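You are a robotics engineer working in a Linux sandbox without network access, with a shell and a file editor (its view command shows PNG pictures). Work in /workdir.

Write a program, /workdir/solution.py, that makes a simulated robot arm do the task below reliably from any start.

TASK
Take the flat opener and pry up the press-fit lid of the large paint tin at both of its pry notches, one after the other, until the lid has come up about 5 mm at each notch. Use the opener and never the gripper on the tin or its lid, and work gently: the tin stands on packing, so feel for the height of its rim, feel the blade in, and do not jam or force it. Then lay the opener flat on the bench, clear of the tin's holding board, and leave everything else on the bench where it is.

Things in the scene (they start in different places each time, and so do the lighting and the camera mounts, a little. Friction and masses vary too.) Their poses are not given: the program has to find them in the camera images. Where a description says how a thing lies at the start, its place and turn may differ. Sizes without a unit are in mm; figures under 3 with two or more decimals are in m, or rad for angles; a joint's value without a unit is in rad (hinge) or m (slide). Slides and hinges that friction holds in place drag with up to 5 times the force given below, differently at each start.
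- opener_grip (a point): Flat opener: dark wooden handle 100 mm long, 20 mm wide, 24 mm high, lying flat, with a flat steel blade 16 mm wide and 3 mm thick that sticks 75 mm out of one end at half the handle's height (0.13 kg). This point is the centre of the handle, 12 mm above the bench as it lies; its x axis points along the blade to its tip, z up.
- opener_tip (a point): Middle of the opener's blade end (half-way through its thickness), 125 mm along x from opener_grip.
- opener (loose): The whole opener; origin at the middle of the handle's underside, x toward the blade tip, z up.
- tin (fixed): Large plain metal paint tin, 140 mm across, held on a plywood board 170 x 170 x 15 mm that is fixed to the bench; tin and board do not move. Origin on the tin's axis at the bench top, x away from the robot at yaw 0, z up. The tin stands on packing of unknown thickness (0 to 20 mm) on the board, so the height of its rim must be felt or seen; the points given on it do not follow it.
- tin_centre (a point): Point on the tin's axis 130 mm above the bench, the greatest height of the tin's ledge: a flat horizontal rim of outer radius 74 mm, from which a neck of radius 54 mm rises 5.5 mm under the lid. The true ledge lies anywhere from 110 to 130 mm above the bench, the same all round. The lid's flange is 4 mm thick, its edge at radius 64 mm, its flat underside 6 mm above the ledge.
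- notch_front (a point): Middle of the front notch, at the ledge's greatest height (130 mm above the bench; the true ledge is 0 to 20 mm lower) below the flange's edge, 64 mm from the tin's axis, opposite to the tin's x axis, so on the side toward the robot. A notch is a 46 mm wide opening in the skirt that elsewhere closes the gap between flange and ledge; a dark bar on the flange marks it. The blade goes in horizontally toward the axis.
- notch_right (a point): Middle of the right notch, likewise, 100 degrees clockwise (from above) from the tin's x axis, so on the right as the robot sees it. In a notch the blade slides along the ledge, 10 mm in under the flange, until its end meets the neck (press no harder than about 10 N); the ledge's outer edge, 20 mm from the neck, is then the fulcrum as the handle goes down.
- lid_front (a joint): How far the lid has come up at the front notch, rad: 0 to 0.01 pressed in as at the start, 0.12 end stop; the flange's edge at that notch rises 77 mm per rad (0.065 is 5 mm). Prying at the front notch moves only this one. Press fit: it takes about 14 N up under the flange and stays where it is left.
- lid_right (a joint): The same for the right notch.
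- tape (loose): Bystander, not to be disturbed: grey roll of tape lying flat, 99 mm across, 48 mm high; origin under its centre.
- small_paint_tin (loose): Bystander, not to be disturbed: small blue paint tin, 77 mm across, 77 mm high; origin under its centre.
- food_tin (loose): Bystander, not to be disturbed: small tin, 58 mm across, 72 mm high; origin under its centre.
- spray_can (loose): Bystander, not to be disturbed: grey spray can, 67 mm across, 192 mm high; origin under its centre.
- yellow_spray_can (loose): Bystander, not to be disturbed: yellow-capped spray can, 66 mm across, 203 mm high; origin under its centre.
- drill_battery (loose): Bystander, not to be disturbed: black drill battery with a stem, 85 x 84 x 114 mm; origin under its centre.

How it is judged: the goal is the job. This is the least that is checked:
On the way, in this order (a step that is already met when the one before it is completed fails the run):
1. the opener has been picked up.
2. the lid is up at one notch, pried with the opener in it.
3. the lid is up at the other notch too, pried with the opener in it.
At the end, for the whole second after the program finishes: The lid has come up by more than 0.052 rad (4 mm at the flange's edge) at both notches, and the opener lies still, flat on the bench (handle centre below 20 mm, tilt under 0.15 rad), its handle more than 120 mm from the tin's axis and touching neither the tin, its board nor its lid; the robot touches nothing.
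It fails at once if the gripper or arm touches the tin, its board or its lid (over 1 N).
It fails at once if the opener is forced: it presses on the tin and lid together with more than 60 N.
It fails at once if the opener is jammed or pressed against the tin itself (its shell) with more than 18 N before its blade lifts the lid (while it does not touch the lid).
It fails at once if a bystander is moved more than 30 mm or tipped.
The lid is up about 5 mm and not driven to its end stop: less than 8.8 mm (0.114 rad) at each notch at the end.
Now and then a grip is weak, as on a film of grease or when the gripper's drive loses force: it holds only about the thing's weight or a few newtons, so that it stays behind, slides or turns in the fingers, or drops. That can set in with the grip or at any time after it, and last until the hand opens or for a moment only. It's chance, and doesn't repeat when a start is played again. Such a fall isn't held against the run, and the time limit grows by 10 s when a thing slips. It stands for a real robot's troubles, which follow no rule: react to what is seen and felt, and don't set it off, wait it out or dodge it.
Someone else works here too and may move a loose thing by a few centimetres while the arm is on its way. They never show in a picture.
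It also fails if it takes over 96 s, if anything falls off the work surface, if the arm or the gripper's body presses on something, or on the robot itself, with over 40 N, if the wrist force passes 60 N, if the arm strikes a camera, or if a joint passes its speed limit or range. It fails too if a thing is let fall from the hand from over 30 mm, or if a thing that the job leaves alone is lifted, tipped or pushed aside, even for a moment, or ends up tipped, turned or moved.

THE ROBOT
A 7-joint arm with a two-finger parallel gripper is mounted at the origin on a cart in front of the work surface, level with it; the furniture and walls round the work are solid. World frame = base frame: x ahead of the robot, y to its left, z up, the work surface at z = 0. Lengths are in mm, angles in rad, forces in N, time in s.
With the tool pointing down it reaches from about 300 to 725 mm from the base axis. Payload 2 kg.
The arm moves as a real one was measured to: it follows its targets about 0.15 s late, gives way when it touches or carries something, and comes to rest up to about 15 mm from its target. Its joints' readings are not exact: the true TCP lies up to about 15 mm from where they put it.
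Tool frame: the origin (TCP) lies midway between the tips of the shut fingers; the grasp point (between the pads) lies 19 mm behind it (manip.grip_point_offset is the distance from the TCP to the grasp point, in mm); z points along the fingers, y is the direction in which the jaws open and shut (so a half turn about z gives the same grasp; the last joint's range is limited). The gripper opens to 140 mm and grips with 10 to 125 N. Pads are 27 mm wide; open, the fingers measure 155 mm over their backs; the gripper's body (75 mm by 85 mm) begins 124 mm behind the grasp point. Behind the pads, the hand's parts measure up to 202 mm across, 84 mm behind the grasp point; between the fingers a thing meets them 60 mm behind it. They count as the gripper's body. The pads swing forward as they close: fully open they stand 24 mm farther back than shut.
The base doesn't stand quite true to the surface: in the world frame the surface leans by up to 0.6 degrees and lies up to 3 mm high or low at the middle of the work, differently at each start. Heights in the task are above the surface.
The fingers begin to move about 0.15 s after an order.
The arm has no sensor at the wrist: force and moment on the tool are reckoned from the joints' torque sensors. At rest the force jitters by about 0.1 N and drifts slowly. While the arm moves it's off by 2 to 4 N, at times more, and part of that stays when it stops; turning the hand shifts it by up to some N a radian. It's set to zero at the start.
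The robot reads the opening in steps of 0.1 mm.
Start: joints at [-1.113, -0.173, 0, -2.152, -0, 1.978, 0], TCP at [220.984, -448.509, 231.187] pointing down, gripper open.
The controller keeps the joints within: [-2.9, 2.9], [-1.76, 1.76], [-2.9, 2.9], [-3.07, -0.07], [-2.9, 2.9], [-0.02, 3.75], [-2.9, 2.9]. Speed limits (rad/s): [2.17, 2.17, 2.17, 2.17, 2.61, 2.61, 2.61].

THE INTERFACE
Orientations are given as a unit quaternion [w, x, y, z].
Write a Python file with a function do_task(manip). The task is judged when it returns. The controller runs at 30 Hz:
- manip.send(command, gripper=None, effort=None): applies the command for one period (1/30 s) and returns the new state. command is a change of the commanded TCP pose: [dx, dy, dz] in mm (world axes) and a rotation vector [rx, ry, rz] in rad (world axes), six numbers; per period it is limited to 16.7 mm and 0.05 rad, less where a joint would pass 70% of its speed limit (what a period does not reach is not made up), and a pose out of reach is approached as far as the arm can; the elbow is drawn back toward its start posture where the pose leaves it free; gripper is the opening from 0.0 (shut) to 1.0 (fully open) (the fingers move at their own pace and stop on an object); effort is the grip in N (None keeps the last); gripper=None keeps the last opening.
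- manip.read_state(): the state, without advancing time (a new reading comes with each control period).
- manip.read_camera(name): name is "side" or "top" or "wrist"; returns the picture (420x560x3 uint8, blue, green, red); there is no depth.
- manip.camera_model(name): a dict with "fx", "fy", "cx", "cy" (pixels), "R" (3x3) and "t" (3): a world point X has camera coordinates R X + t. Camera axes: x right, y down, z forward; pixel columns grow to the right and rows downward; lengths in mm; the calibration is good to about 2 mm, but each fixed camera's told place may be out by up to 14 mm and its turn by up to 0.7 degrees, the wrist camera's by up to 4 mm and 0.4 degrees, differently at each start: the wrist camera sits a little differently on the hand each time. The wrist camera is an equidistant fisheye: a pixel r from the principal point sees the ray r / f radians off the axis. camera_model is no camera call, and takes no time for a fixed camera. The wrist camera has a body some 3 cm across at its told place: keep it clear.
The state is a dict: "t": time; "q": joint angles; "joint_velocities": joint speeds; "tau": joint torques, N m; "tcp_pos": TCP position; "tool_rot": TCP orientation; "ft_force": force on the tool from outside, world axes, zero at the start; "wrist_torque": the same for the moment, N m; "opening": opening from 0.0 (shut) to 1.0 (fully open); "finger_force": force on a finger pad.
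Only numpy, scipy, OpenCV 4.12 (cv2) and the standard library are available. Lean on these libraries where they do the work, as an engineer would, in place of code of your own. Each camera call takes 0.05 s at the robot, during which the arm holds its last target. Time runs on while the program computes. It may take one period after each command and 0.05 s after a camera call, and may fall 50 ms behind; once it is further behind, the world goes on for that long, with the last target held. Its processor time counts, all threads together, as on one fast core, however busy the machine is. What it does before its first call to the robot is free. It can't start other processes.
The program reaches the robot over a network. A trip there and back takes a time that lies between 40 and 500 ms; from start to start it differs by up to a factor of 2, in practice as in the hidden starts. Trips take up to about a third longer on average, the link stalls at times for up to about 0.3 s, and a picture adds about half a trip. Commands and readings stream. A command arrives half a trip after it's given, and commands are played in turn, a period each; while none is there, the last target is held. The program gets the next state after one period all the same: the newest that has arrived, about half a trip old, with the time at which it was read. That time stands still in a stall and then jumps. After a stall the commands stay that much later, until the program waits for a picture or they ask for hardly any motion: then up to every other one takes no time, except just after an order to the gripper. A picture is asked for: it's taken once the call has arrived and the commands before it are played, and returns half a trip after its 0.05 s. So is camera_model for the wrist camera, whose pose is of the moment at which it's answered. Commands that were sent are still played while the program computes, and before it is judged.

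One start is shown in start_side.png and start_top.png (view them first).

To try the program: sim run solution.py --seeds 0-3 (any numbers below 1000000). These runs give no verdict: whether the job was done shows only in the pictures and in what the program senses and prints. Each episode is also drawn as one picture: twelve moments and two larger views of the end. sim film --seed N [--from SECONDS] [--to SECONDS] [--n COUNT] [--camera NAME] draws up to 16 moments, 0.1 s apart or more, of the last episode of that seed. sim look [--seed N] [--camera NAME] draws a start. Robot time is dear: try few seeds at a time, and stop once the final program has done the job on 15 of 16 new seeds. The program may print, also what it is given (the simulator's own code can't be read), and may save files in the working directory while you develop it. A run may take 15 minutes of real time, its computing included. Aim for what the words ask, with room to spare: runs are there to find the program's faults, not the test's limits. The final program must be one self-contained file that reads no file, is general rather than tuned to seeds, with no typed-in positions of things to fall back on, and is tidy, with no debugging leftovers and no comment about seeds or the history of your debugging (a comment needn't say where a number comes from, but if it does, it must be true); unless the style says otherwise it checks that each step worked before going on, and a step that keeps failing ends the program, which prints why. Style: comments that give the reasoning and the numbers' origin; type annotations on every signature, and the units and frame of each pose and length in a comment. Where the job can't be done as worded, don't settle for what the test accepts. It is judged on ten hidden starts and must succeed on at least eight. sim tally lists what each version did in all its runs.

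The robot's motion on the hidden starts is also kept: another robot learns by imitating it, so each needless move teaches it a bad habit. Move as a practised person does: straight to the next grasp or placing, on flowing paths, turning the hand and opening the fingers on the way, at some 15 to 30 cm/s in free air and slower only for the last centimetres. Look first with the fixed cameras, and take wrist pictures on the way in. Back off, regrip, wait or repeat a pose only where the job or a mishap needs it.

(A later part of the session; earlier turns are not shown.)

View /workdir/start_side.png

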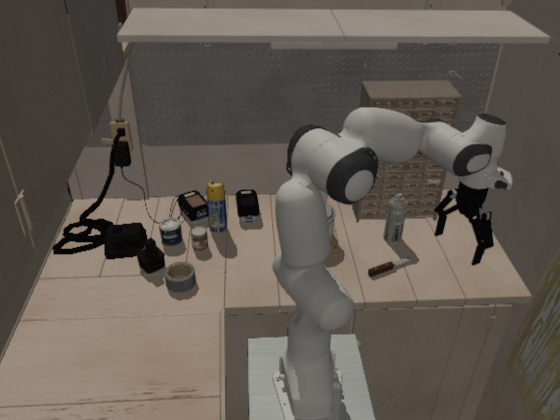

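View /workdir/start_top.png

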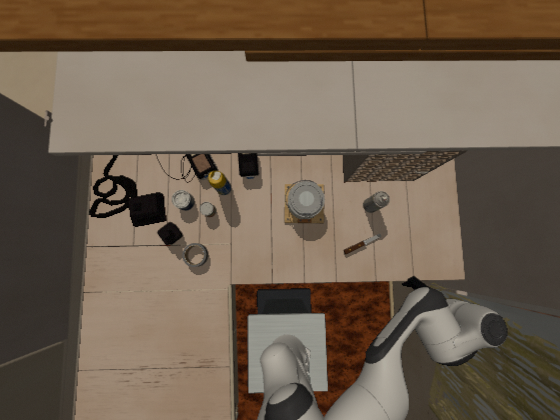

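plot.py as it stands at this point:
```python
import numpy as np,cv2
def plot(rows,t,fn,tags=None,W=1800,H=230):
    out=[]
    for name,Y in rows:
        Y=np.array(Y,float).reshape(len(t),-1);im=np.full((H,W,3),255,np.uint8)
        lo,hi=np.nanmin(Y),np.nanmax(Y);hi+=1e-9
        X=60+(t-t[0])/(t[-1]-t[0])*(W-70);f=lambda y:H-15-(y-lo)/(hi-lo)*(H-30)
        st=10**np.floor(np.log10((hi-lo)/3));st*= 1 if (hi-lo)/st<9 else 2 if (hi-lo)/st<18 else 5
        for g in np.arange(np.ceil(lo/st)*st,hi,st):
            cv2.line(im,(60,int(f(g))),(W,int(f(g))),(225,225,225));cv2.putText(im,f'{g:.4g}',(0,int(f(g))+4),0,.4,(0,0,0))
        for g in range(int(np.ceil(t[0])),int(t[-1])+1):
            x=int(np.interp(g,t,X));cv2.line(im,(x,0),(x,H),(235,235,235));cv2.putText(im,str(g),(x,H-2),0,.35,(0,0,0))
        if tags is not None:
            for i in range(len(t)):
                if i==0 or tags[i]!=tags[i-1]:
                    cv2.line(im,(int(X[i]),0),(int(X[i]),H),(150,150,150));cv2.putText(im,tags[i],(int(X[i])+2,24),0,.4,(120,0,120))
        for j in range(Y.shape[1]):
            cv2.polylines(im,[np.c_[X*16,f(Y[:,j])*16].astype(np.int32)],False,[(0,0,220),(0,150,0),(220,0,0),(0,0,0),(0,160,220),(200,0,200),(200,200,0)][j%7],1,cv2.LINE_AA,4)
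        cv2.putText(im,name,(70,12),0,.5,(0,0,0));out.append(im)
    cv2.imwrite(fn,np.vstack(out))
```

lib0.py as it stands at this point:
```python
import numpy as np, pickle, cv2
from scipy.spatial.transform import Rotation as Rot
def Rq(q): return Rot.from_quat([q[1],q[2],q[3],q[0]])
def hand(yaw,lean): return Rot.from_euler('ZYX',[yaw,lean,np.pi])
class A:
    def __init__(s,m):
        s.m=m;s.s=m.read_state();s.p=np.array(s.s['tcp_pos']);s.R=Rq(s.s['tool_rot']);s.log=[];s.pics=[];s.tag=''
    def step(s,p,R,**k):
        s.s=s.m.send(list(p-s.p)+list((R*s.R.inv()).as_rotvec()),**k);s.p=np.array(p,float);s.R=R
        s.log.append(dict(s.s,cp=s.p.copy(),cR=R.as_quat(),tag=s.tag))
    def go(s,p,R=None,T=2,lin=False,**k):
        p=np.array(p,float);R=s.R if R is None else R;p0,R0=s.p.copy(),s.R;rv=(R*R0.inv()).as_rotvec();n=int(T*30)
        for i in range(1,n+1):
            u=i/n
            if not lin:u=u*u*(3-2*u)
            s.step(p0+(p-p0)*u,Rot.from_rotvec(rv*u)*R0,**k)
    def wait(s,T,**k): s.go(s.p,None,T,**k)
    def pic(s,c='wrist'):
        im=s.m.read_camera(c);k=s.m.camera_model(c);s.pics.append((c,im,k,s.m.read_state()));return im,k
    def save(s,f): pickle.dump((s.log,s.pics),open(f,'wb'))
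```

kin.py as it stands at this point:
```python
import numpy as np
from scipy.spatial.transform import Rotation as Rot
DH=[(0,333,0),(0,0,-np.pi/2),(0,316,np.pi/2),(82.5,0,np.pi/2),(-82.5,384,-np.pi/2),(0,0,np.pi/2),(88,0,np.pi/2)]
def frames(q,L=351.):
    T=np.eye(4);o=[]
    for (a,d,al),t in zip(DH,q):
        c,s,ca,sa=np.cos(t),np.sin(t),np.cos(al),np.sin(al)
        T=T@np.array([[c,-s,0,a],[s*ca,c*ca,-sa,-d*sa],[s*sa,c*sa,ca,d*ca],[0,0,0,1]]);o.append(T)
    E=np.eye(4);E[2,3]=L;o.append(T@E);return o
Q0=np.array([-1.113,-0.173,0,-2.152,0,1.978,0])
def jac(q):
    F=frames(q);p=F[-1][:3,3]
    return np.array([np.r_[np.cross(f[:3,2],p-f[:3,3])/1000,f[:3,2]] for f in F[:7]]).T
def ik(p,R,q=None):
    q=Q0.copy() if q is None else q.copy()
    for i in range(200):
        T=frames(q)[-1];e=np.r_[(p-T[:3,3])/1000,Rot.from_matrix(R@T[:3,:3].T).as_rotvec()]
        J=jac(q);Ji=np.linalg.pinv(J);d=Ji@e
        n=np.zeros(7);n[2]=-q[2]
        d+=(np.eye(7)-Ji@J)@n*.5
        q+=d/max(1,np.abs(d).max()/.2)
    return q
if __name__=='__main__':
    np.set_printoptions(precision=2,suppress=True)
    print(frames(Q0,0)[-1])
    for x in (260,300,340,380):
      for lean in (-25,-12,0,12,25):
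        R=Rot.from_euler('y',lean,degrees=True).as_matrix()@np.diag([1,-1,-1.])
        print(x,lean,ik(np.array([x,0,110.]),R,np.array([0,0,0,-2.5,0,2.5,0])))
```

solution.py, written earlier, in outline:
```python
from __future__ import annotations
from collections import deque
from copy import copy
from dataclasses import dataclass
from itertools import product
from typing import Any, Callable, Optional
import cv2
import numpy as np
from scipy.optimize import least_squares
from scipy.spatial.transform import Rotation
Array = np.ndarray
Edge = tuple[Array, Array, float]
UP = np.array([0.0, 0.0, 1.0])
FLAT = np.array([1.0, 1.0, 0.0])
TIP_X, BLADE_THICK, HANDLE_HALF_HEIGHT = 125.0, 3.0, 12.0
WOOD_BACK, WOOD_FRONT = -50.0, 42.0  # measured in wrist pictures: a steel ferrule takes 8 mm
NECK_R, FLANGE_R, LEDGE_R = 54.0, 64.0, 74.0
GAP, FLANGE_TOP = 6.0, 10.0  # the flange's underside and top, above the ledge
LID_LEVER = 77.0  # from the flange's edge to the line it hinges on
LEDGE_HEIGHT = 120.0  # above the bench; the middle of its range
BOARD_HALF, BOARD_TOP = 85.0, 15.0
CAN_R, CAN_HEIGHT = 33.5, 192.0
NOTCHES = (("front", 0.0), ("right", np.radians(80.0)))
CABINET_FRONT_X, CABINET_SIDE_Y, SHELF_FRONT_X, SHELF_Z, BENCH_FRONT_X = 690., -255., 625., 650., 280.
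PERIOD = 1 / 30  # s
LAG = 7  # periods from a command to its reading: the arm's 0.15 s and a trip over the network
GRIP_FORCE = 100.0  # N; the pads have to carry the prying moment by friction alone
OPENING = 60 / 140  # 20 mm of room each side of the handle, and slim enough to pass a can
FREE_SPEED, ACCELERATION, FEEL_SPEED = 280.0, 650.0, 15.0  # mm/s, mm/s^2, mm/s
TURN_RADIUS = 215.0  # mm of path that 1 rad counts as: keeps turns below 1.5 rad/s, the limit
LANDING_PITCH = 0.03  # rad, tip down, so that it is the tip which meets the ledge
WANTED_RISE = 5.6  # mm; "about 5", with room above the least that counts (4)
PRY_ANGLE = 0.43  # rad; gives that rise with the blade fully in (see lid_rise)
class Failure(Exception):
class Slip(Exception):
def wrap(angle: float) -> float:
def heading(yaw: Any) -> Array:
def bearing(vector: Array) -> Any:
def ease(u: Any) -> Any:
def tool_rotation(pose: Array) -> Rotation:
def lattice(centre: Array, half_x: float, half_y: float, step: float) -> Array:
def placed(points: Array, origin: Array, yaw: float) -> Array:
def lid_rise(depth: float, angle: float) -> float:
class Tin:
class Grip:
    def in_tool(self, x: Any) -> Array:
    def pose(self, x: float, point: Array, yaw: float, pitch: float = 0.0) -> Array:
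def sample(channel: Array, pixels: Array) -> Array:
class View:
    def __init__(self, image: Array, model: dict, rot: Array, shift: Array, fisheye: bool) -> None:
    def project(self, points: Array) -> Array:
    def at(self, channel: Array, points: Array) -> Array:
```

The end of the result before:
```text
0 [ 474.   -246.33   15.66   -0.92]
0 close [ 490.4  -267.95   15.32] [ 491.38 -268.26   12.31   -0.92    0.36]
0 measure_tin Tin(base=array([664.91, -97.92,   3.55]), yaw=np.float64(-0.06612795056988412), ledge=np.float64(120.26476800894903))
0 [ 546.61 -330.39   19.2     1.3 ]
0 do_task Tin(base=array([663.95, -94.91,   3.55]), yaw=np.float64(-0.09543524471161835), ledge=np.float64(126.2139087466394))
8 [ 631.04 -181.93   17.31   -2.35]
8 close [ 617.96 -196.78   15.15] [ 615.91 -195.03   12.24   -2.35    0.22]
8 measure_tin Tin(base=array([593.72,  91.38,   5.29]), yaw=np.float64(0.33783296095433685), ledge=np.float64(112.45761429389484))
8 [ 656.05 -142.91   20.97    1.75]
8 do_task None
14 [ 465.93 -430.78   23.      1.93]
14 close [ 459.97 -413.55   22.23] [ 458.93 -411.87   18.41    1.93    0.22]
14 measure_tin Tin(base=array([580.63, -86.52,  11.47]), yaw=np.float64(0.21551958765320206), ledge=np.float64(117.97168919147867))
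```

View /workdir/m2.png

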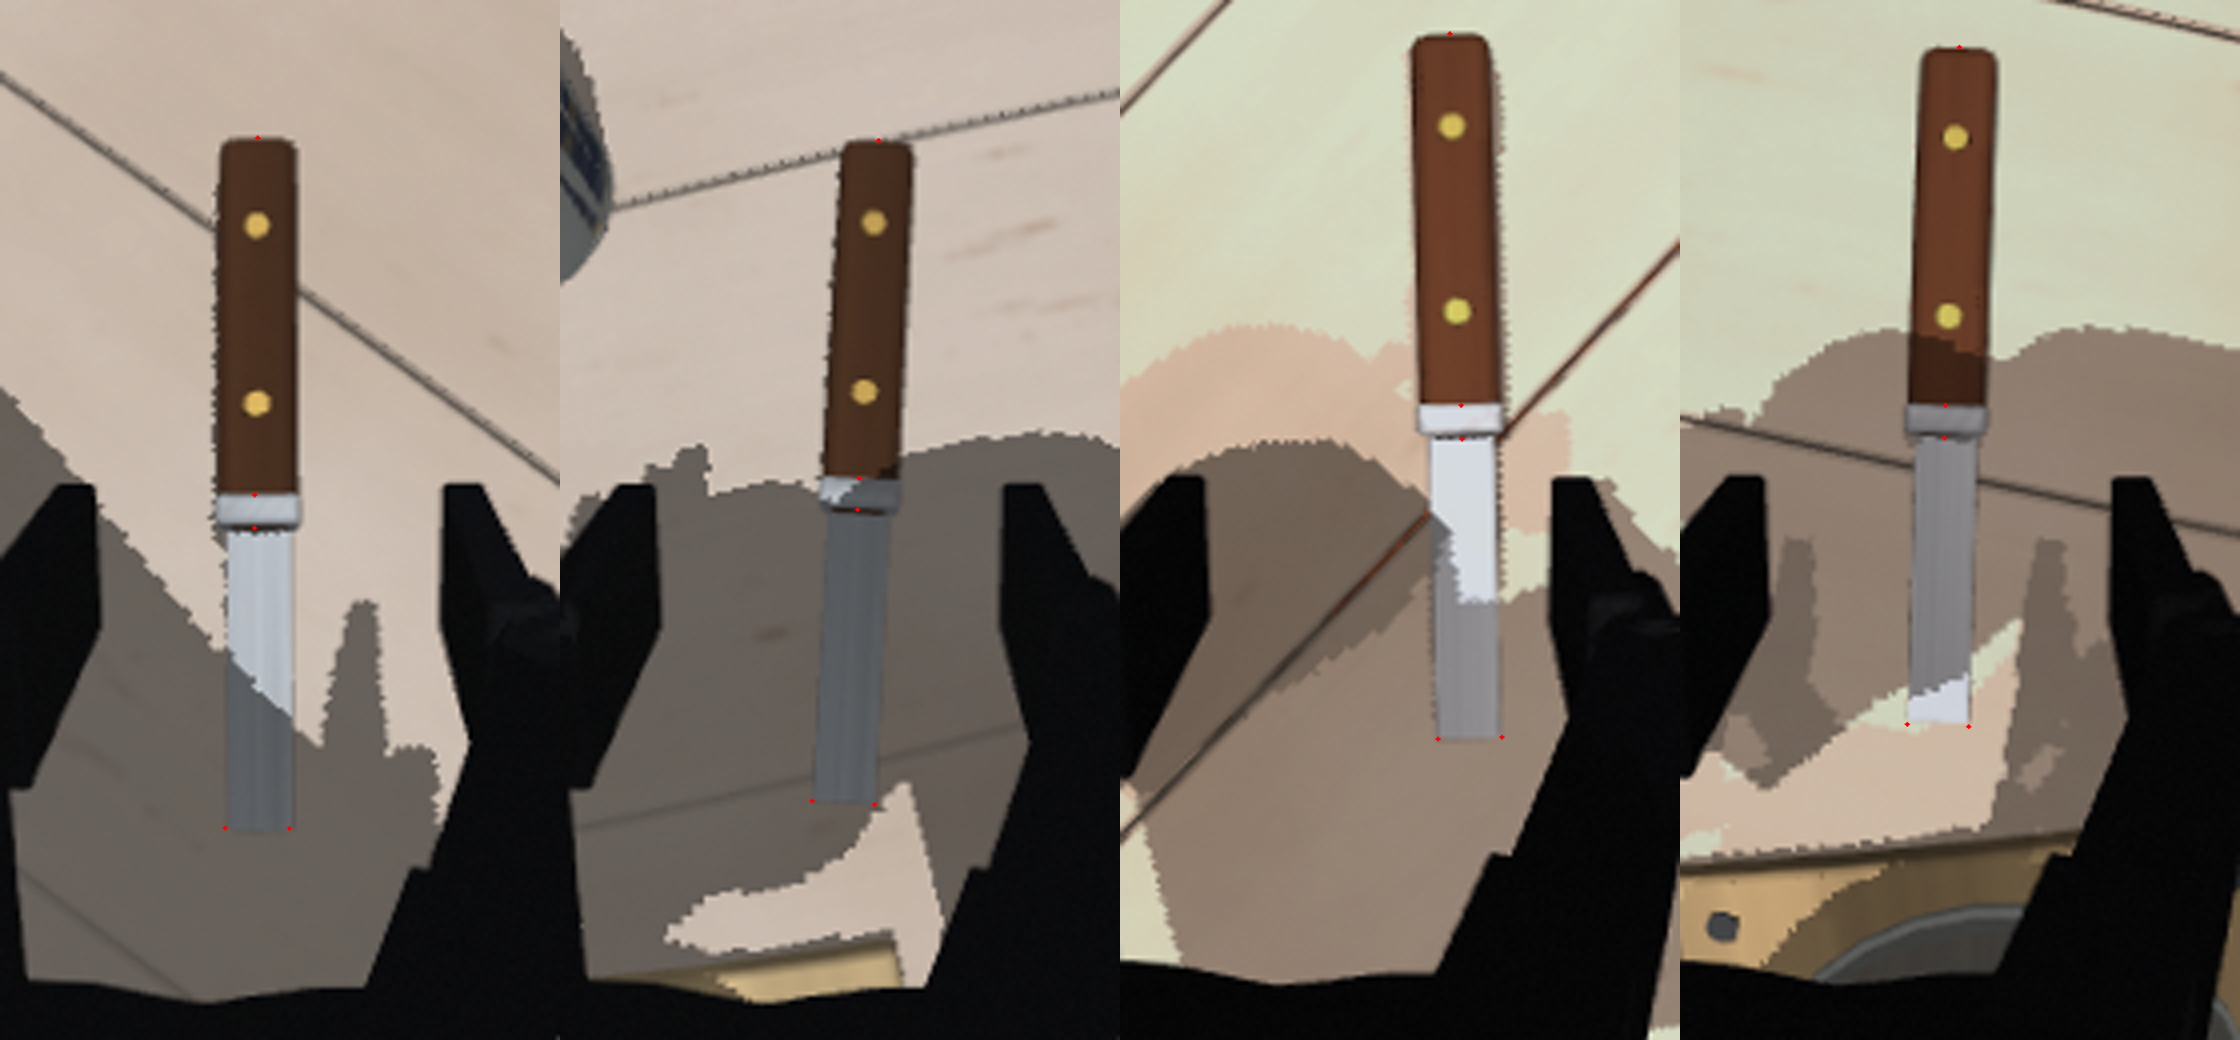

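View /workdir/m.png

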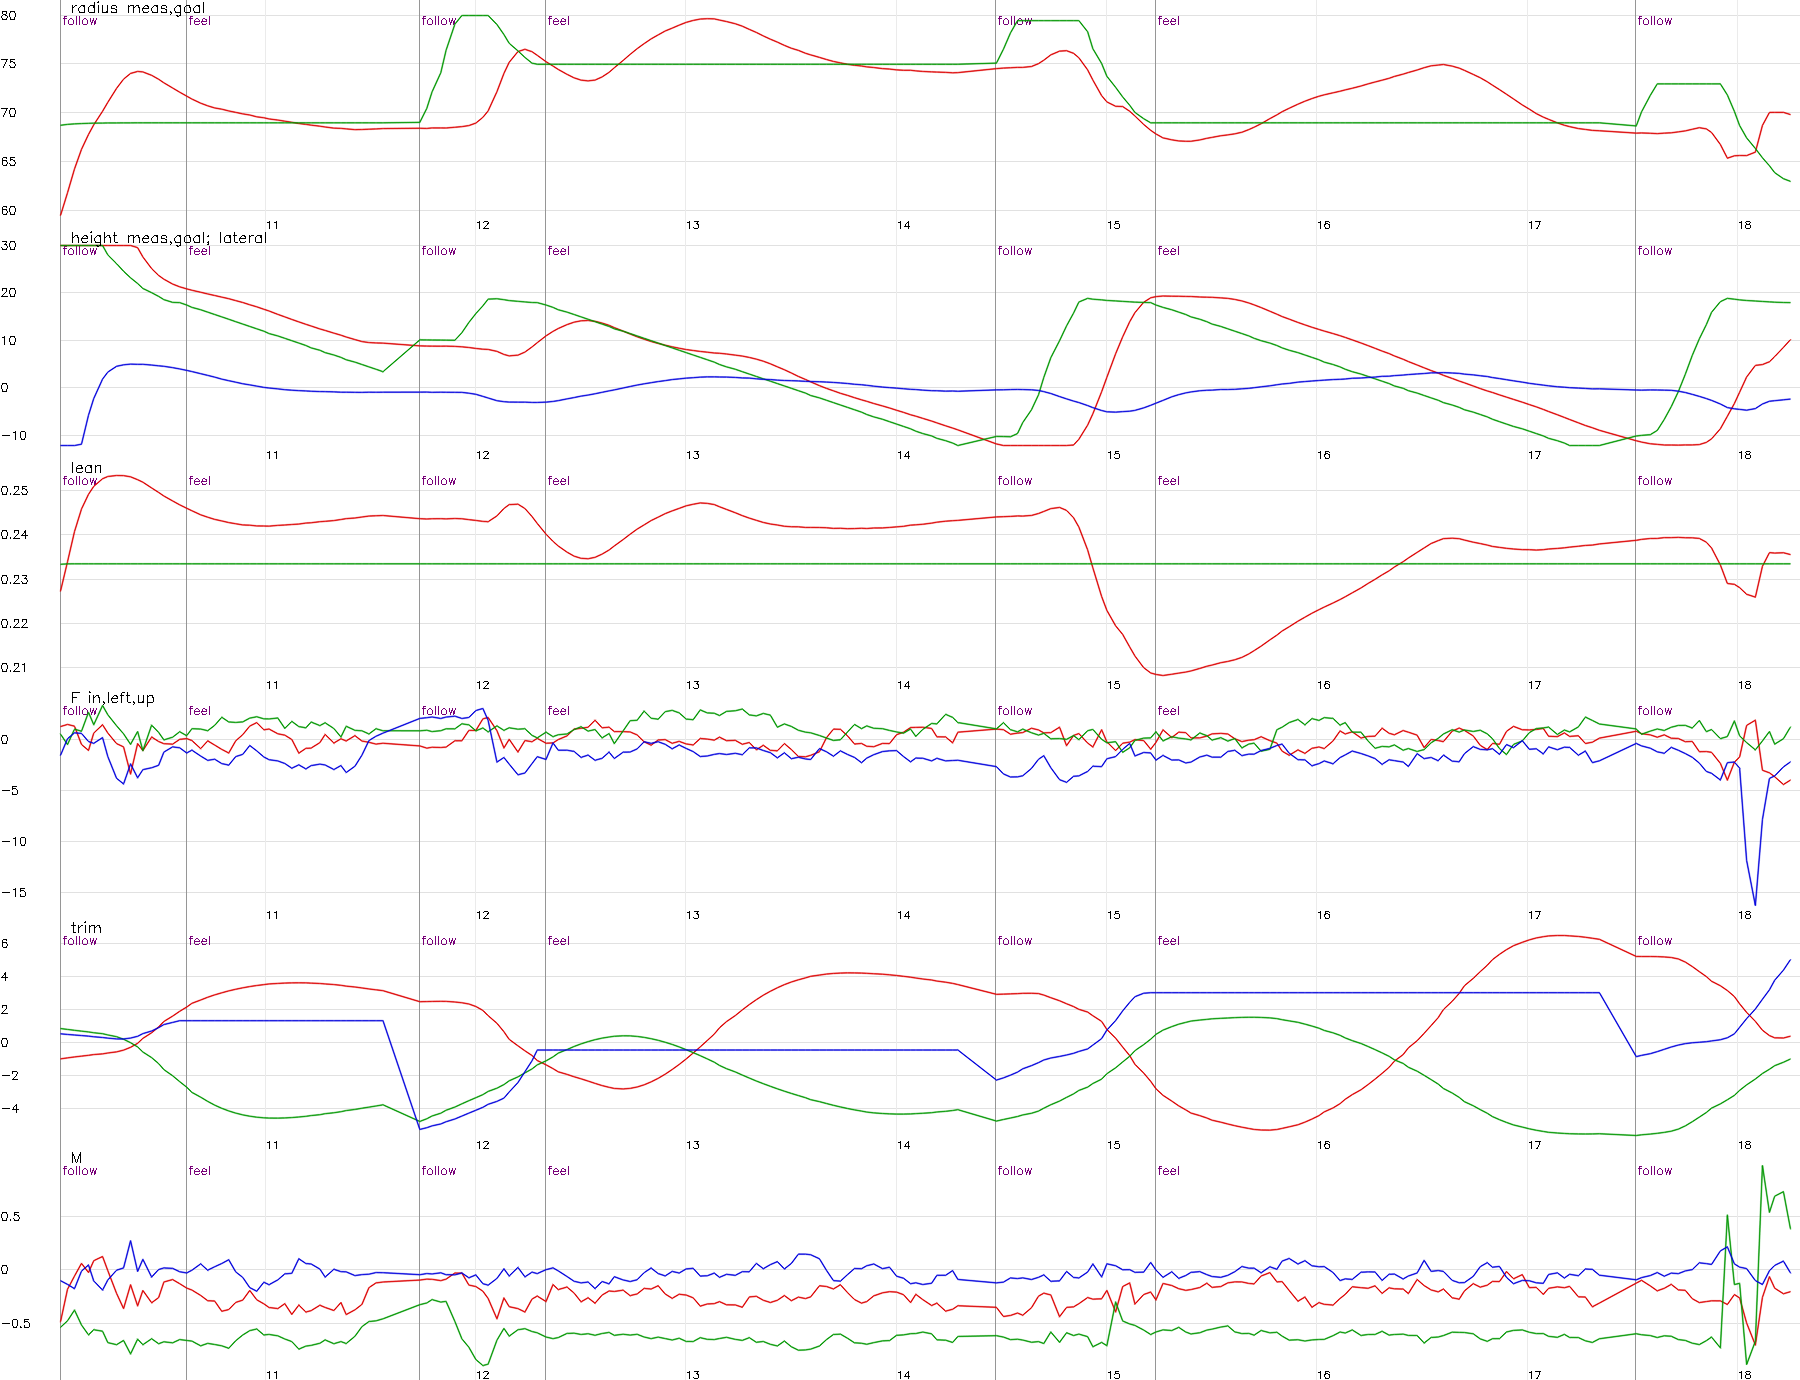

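```bash
cd /workdir; cat > v3.py <<'E'
from plot import *;from lib0 import *;import kin
L,P=pickle.load(open('d/e1.pk','rb'));g=lambda k:np.array([l[k] for l in L]);t=g('t');E=[]
for l in L:
    e=np.r_[(l['tcp_pos']-l['cp'])/1000,(Rq(l['tool_rot'])*Rot.from_quat(l['cR']).inv()).as_rotvec()]
    J=kin.jac(l['q']);E.append(np.linalg.solve(J[:,[0,1,3,4,5,6]],e))
E=np.array(E)[150:];q=g('q')[150:];t=t[150:]
plot([(f'joint {j+1}: q-qcmd (red), q (green) mrad',np.clip(np.c_[E[:,i],q[:,j]-q[30,j]]*1000,-60,60)) for i,j in enumerate([0,1,3,4,5,6])],t,'m.png',g('tag')[150:])
E
python3 v3.py
cat solution.py > p4.py; cat >> p4.py <<'E'
import pickle
def do_task(m):
    a=Arm(m);top=a.look('top');t=find_tin(top);sc=Scene(t,find_can(top));P=[]
    for b,r,z,dy,L in [(-125,195,175,90,.2),(-125,150,230,90,.0),(-125,100,230,90,.3),(-160,40,230,130,.1),(-180,150,230,110,0),(-180,190,175,90,.2),(-180,190,175,270,.2),(-150,150,230,260,0),(-100,20,230,180,.1),(-100,170,190,120,0),(-100,170,190,80,.3),(-100,130,230,0,.1)]:
        b=np.radians(b);p=np.r_[t.base+r*heading(b)+z*UP,b+np.radians(dy),L]
        a.follow(straight(a.goal,p),gripper=0);a.settle(3)
        im=m.read_camera('wrist');P.append((im,m.read_state(),m.camera_model('wrist')))
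    f='d/c_%d.pk'%int(t.base[1]);pickle.dump((P,vars(t),a.mount_rot,a.mount_shift,a.lens),open(f,'wb'));print(f)
E
sim run p4.py --seeds 14,8
```

View /workdir/m.png

```text
seed 14: ran (28.28 s)
  peaks (forces smoothed over 0.04 s; joint_speed as a share of its limit): {'wrist_N': 2.02, 'joint_speed': 0.52}
  printed:
    d/c_-46.pk
seed 8: ran (30.02 s)
  peaks (forces smoothed over 0.04 s; joint_speed as a share of its limit): {'wrist_N': 1.94, 'joint_speed': 0.53}
  printed:
    d/c_92.pk
seed 8 drawn, picture: /workdir/pics/film_25_8.png
seed 14 drawn, picture: /workdir/pics/film_25_14.png
2 run
```

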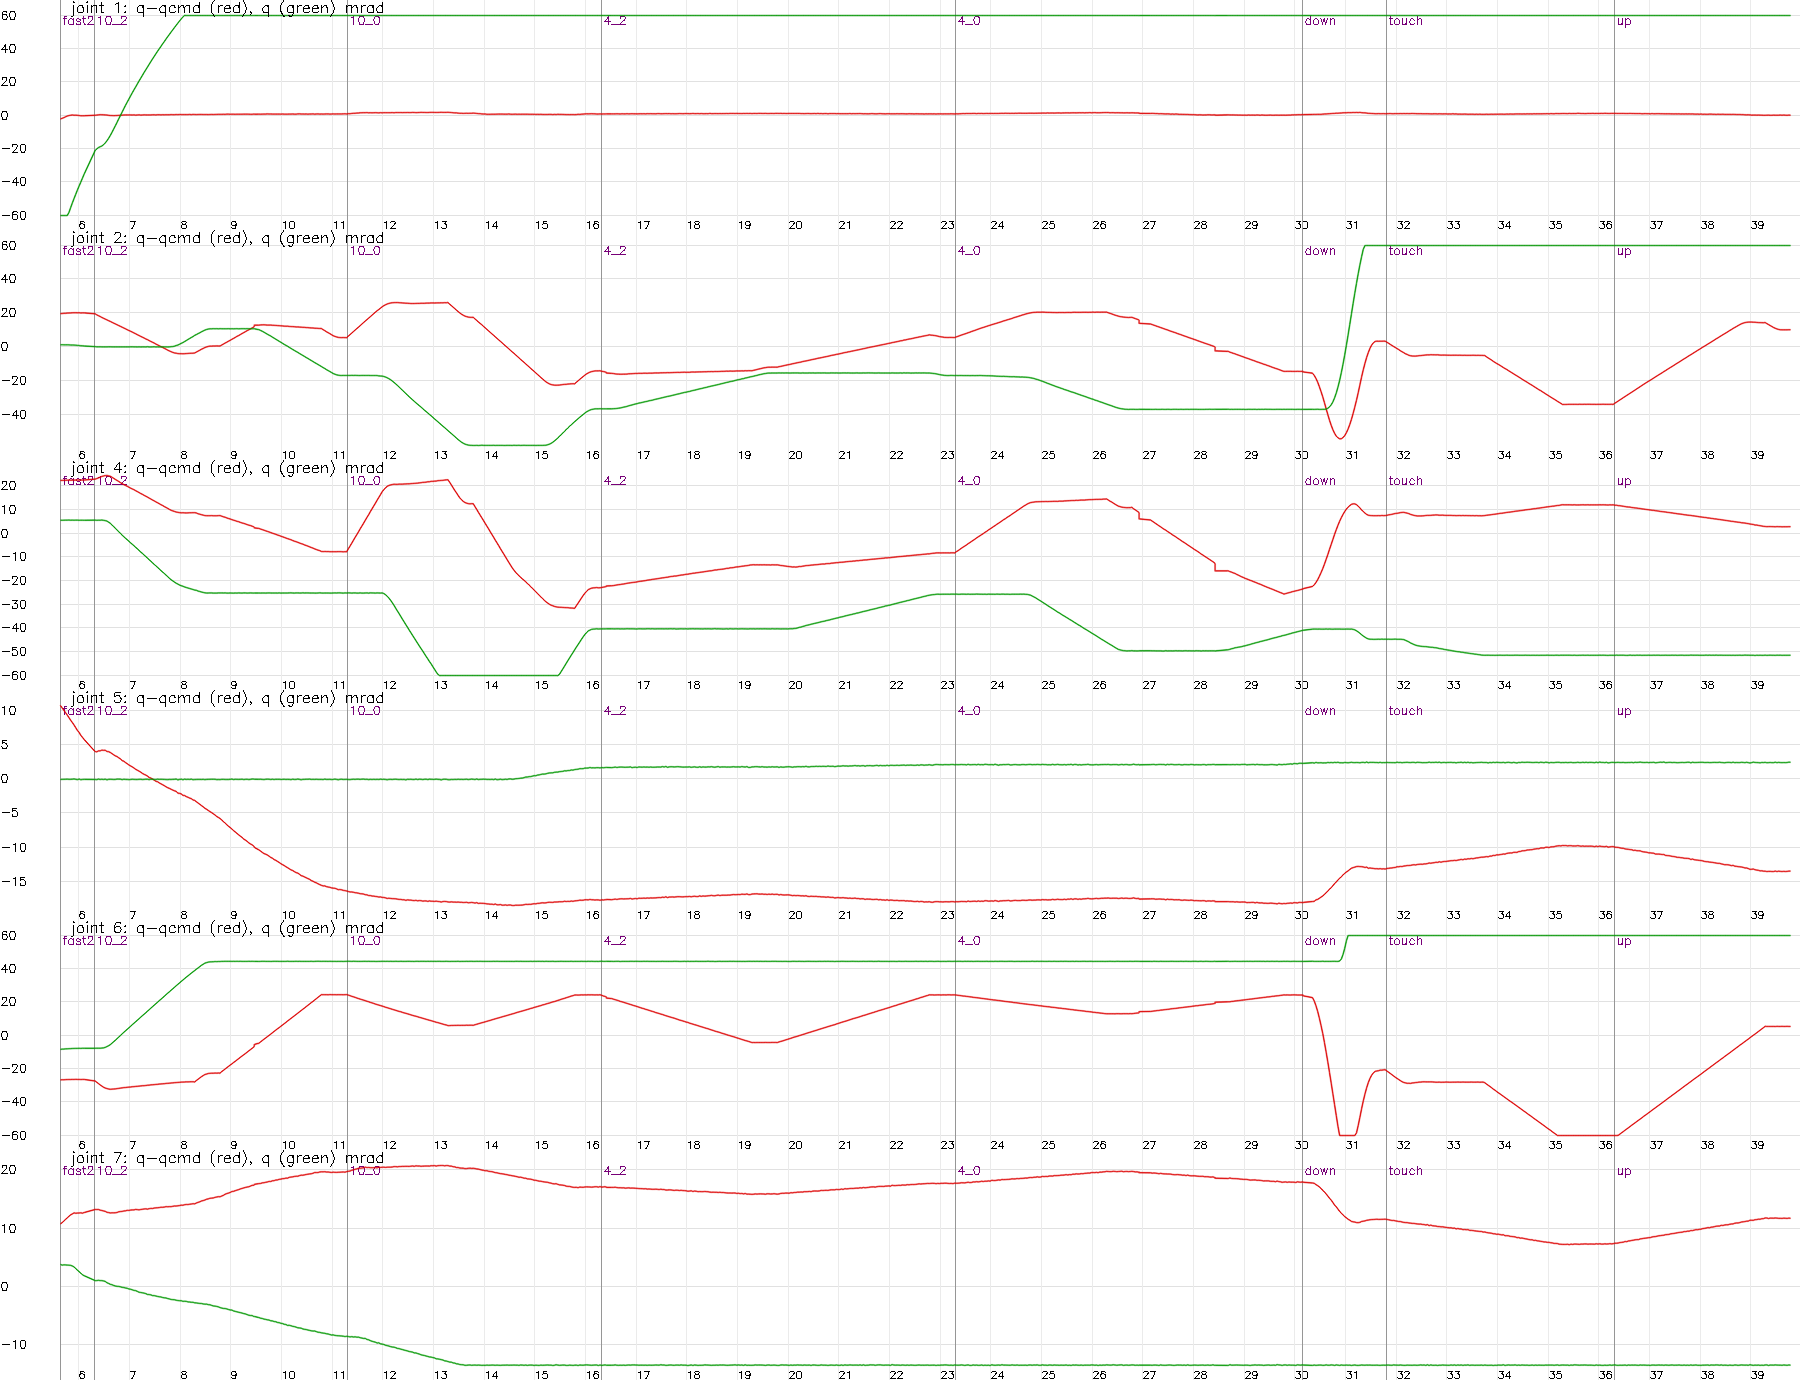

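```bash
cd /workdir; python3 - <<'E'
import pickle,cv2,numpy as np
P=pickle.load(open('d/c_-46.pk','rb'))[0]
cv2.imwrite('m.png',np.vstack([np.hstack([p[0] for p in P[i:i+4]]) for i in (0,4,8)]))
E
```

View /workdir/m.png

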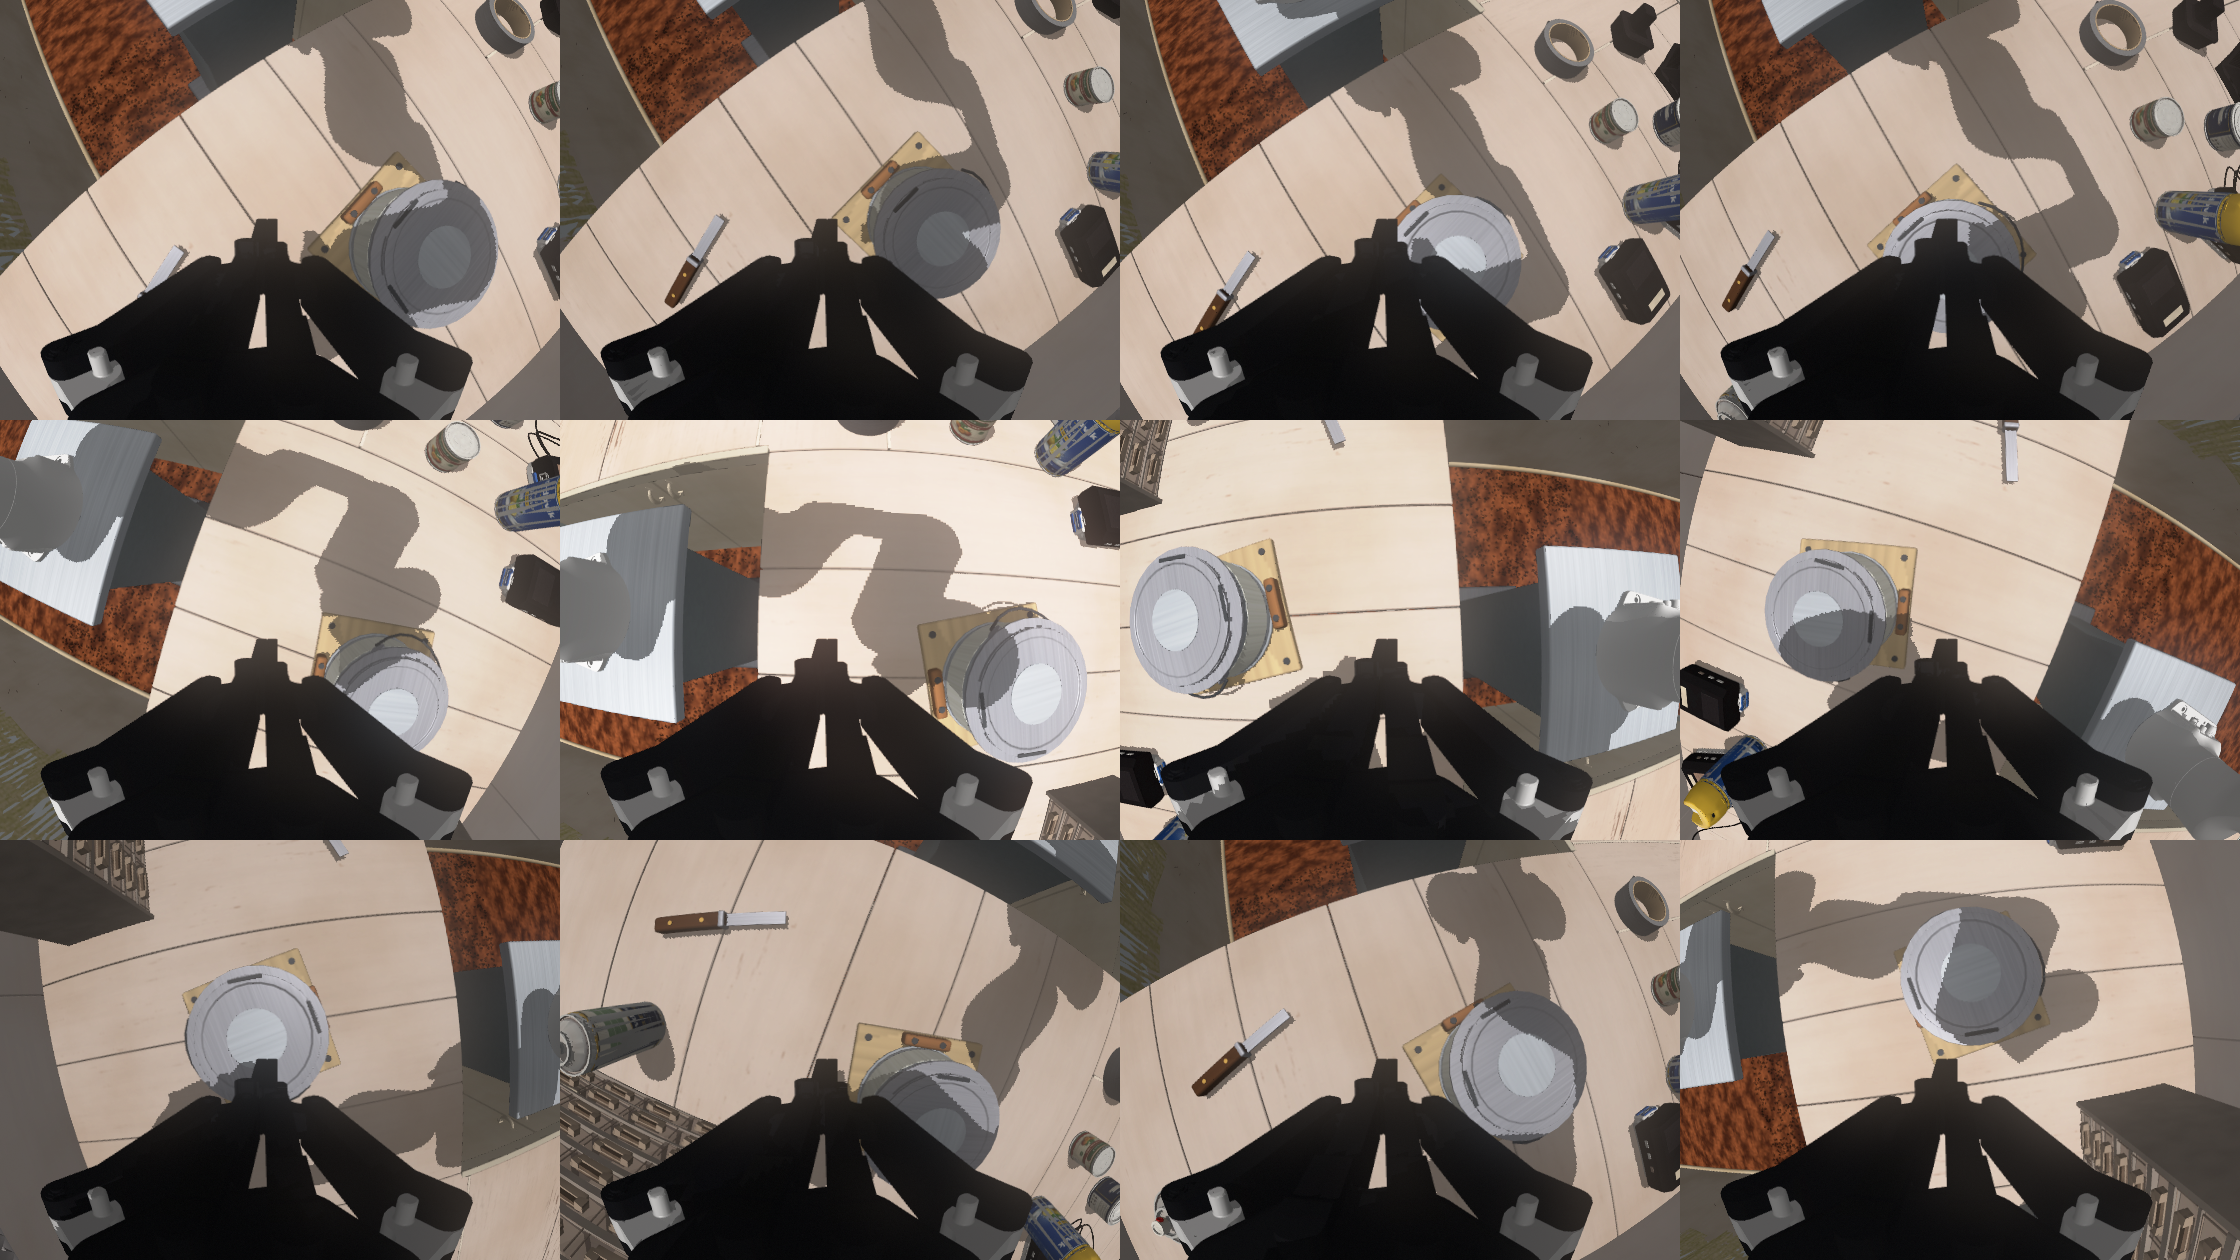

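```bash
cd /workdir; cat > cal.py <<'E'
from solution import *;import pickle,kin,sys
np.set_printoptions(precision=2,suppress=True,linewidth=200)
P,T,mr,ms,lens=pickle.load(open(sys.argv[1],'rb'));g=eval(sys.argv[2])
Vs=[View(p[0],lens,np.eye(3),np.zeros(3),True) for p in P]
print('fk-vs-tcp',[(kin.frames(p[1]['q'],350.5)[-1][:3,3]-p[1]['tcp_pos']).round(1).tolist() for p in P[:12:3]])
names='x y yaw ledge ztop S R Rf hf Rd hd Ri hi'.split()+['dq%d'%i for i in range(2,8)]+'mx my mz rx ry rz f k1 cx cy tx ty Bh'.split()
x0=np.array([g[0],g[1],g[2],g[3],g[4],70,74,64,10,27,11,50,10]+[0]*6+[0]*6+[0,0,0,0,0,0,85.])
sg=np.array([50,50,1,50,50,10,10,10,5,5,5,5,5]+[.02]*6+[3,3,3,.006,.006,.006]+list(eval(sys.argv[3]))+[.01,.01,10])
def setv(x):
    for v,p in zip(Vs,P):
        F=kin.frames(p[1]['q']+np.r_[0,x[13:19]],350.5)[-1];Rm=Rotation.from_rotvec(x[22:25]).as_matrix()@mr;eye=-mr.T@ms+x[19:22]
        v.rot=Rm@F[:3,:3].T;v.eye=F[:3,3]+F[:3,:3]@eye;v.shift=-v.rot@v.eye
        v.focal=np.array([327.036]*2)*(1+x[25]);v.centre=np.array([lens['cx']+x[27],lens['cy']+x[28]]);v.k=x[26]
def proj(s,pts):
    c=pts@s.rot.T+s.shift;o=np.hypot(c[...,0],c[...,1])+1e-9;th=np.arctan2(o,c[...,2]);return c[...,:2]*(th*(1+s.k*th**2)/o)[...,None]*s.focal+s.centre
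View.project=proj
def W(x,p): return Rotation.from_rotvec([x[29],x[30],0]).apply(placed(p,np.zeros(3),x[2]))+[x[0],x[1],0]
c=heading(np.linspace(0,2*np.pi,60))
def model(x): return [W(x,x[6]*c+x[3]*UP),W(x,x[9]*c+(x[3]+x[10])*UP)]
def screws(x): return W(x,np.array([[a*x[5],b*x[5],x[4]] for a,b in((-1,-1),(-1,1),(1,-1),(1,1))]))
x=x0.copy()
for it,reach in enumerate((12,8,5,3,2,2)):
    setv(x);obs=[]
    for v in Vs:
        ob=[]
        sh=np.stack(np.meshgrid(*[np.arange(-reach,reach+.1,1)]*2),-1).reshape(-1,1,2);E=model(x);tot=0;NN=[v.normals(e) for e in E]
        def st(k,px,n,d): 
            a=sample(v.light,px+d*n)-sample(v.light,px-d*n)
            if k==1:return a/.1
            return np.maximum((sample(v.warm,px-d*n)-sample(v.warm,px+d*n))/.12,a/.2*(((E[0]-E[0].mean(0))[:,:2]@(v.eye-E[0].mean(0))[:2]>74*74)[:,None] if px.shape[0]==60 else 0))
        for k,(px,n) in enumerate(NN): tot=tot+(st(k,px+sh,n,1.5).clip(0,1)*v.shows(px)).sum(1)
        s0=sh[tot.argmax()]
        for k,(px,n) in enumerate(NN):
            o=np.arange(-2,2.01,.25);q=px+s0;G=st(k,q[:,None]+o[:,None]*n[:,None],n[:,None],.75);i=G.argmax(1)
            ok=(G.max(1)>.5)&v.shows(px)&(sample(v.light,q[None]+3*n[None])[0]>4)&(sample(v.light,q[None]-3*n[None])[0]>3.9)&(i>0)&(i<16);ob.append((q+o[i][:,None]*n,n,ok))
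        d=cv2.GaussianBlur(v.yellow,(0,0),4)-cv2.GaussianBlur(v.yellow,(0,0),1.5);S=[]
        for k,px in enumerate(v.project(screws(x))):
            u,w=np.round(px).astype(int);r=reach+2
            if not(20<u<540 and 20<w<400):continue
            cc=d[w-r:w+r+1,u-r:u+r+1];j,i=np.unravel_index(cc.argmax(),cc.shape);u+=i-r;w+=j-r
            ring=sample(v.yellow,(np.array([u,w])+6*c[:,:2])[None])
            if cc.max()>.1 and ring.min()>.25:
                pk=lambda a,b,c:.5*(a-c)/(a-2*b+c);S.append((k,np.array([u+pk(*d[w,u-1:u+2]),w+pk(*d[w-1:w+2,u])])))
        obs.append((ob,S))
    def res(x):
        setv(x);r=[];E=model(x);sc=screws(x)
        for v,(ob,S) in zip(Vs,obs):
            for e,(q,n,ok) in zip(E,ob): r.append(.5*((v.project(e)-q)*n).sum(1)[ok])
            for k,q in S:r.append(2*(v.project(sc[k])-q))
        return np.r_[np.concatenate(r),.4*(x-x0)/sg]
    s=least_squares(res,x,loss='soft_l1',f_scale=.5,x_scale=np.minimum(sg,5),max_nfev=15);x=s.x
    print(it,len(s.fun),sum(len(o[1]) for o in obs),np.median(np.abs(s.fun)),s.cost)
sd=.35*np.sqrt(np.diag(np.linalg.inv(s.jac.T@s.jac)))
print(' | '.join('%s %.4g±%.2g'%z for z in zip(names,x,sd)))
E
for pr in "1e-6,1e-6,1e-4,1e-4" ".03,.05,5,5"; do python3 cal.py d/c_-46.pk "(581,-87,.22,122,8)" $pr | tail -3; python3 cal.py d/c_92.pk "(593,90,.33,113,8)" $pr | tail -2; done
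```

```text
4 1039 1 0.13717940492063146 28.35026243349028
5 1034 1 0.13586284286955336 27.077288090087524
x 577.7±0.52 | y -74.09±0.83 | yaw 0.1684±0.054 | ledge 126.3±0.91 | ztop 14.96±19 | S 68.94±2.4 | R 73.64±0.064 | Rf 64±8.8 | hf 10±4.4 | Rd 29.73±0.042 | hd 9.692±0.18 | Ri 50±4.4 | hi 10±4.4 | dq2 0.003309±0.0012 | dq3 0.00626±0.0011 | dq4 -0.001283±0.0011 | dq5 0.02155±0.00066 | dq6 -0.01276±0.0011 | dq7 0.002678±0.0051 | mx -7.067±0.49 | my 0.7165±0.45 | mz -2.544±0.48 | rx 0.01272±0.0014 | ry -0.001914±0.0013 | rz -0.0009693±0.0049 | f -1.079e-09±8.8e-07 | k1 -4.213e-11±8.7e-07 | cx -1.639e-08±8.8e-05 | cy 4.321e-08±8.8e-05 | tx 0.001189±0.0022 | ty -0.007656±0.0025 | Bh 85±8.8
5 947 18 0.12998855283032384 23.100560705463742
x 586.7±0.38 | y 100±0.65 | yaw 0.3245±0.0017 | ledge 114.2±0.71 | ztop 17.68±0.73 | S 70.21±0.072 | R 73.89±0.063 | Rf 64±8.8 | hf 10±4.4 | Rd 29.53±0.049 | hd 9.475±0.18 | Ri 50±4.4 | hi 10±4.4 | dq2 0.007141±0.00084 | dq3 0.003717±0.00086 | dq4 -0.003119±0.0011 | dq5 0.01664±0.00058 | dq6 -0.008106±0.0011 | dq7 0.002257±0.0051 | mx -1.564±0.3 | my -2.093±0.44 | mz -2.583±0.43 | rx -0.002676±0.00078 | ry 0.002404±0.0012 | rz 0.000696±0.0049 | f -2.523e-10±8.7e-07 | k1 5.37e-10±8.8e-07 | cx 3.527e-09±8.7e-05 | cy 9.226e-09±8.8e-05 | tx 0.0004727±0.0012 | ty 0.004496±0.0014 | Bh 85±8.8
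4 1036 1 0.12203241637225598 21.127008506794546
5 1033 1 0.12587261074377581 20.551073498896983
x 578±0.54 | y -73.27±0.91 | yaw 0.1725±0.049 | ledge 127±0.98 | ztop 14.79±17 | S 68.52±2.3 | R 73.82±0.067 | Rf 64±8.8 | hf 10±4.4 | Rd 29.82±0.043 | hd 9.125±0.19 | Ri 50±4.4 | hi 10±4.4 | dq2 0.001936±0.0012 | dq3 0.006866±0.0012 | dq4 -0.00332±0.0014 | dq5 0.02133±0.00066 | dq6 -0.01207±0.0015 | dq7 0.003264±0.0052 | mx -1.507±0.74 | my 1.453±0.48 | mz 6.708±1.9 | rx 0.02302±0.0033 | ry 0.008497±0.0054 | rz 0.0004672±0.005 | f -0.03321±0.0059 | k1 0.00804±0.0021 | cx -4.035±1.9 | cy 6.363±1.3 | tx 0.003417±0.0023 | ty -0.01165±0.0034 | Bh 85±8.8
5 956 18 0.12854307161289208 22.42884379508791
x 586.8±0.38 | y 100.1±0.66 | yaw 0.325±0.0018 | ledge 114.7±0.74 | ztop 18.77±0.88 | S 70.25±0.075 | R 73.92±0.065 | Rf 64±8.8 | hf 10±4.4 | Rd 29.53±0.049 | hd 9.322±0.19 | Ri 50±4.4 | hi 10±4.4 | dq2 0.007176±0.00086 | dq3 0.003943±0.00092 | dq4 -0.002346±0.0012 | dq5 0.01644±0.00059 | dq6 -0.008857±0.0012 | dq7 0.002061±0.0051 | mx -0.8431±0.43 | my -2.155±0.48 | mz -0.2006±1.4 | rx -2.845e-05±0.0027 | ry 0.0006239±0.0037 | rz 0.0004044±0.005 | f -0.008501±0.0039 | k1 0.004897±0.0022 | cx 0.6322±1.3 | cy 0.9576±1.1 | tx 0.000439±0.0012 | ty 0.004611±0.0014 | Bh 85±8.8
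```

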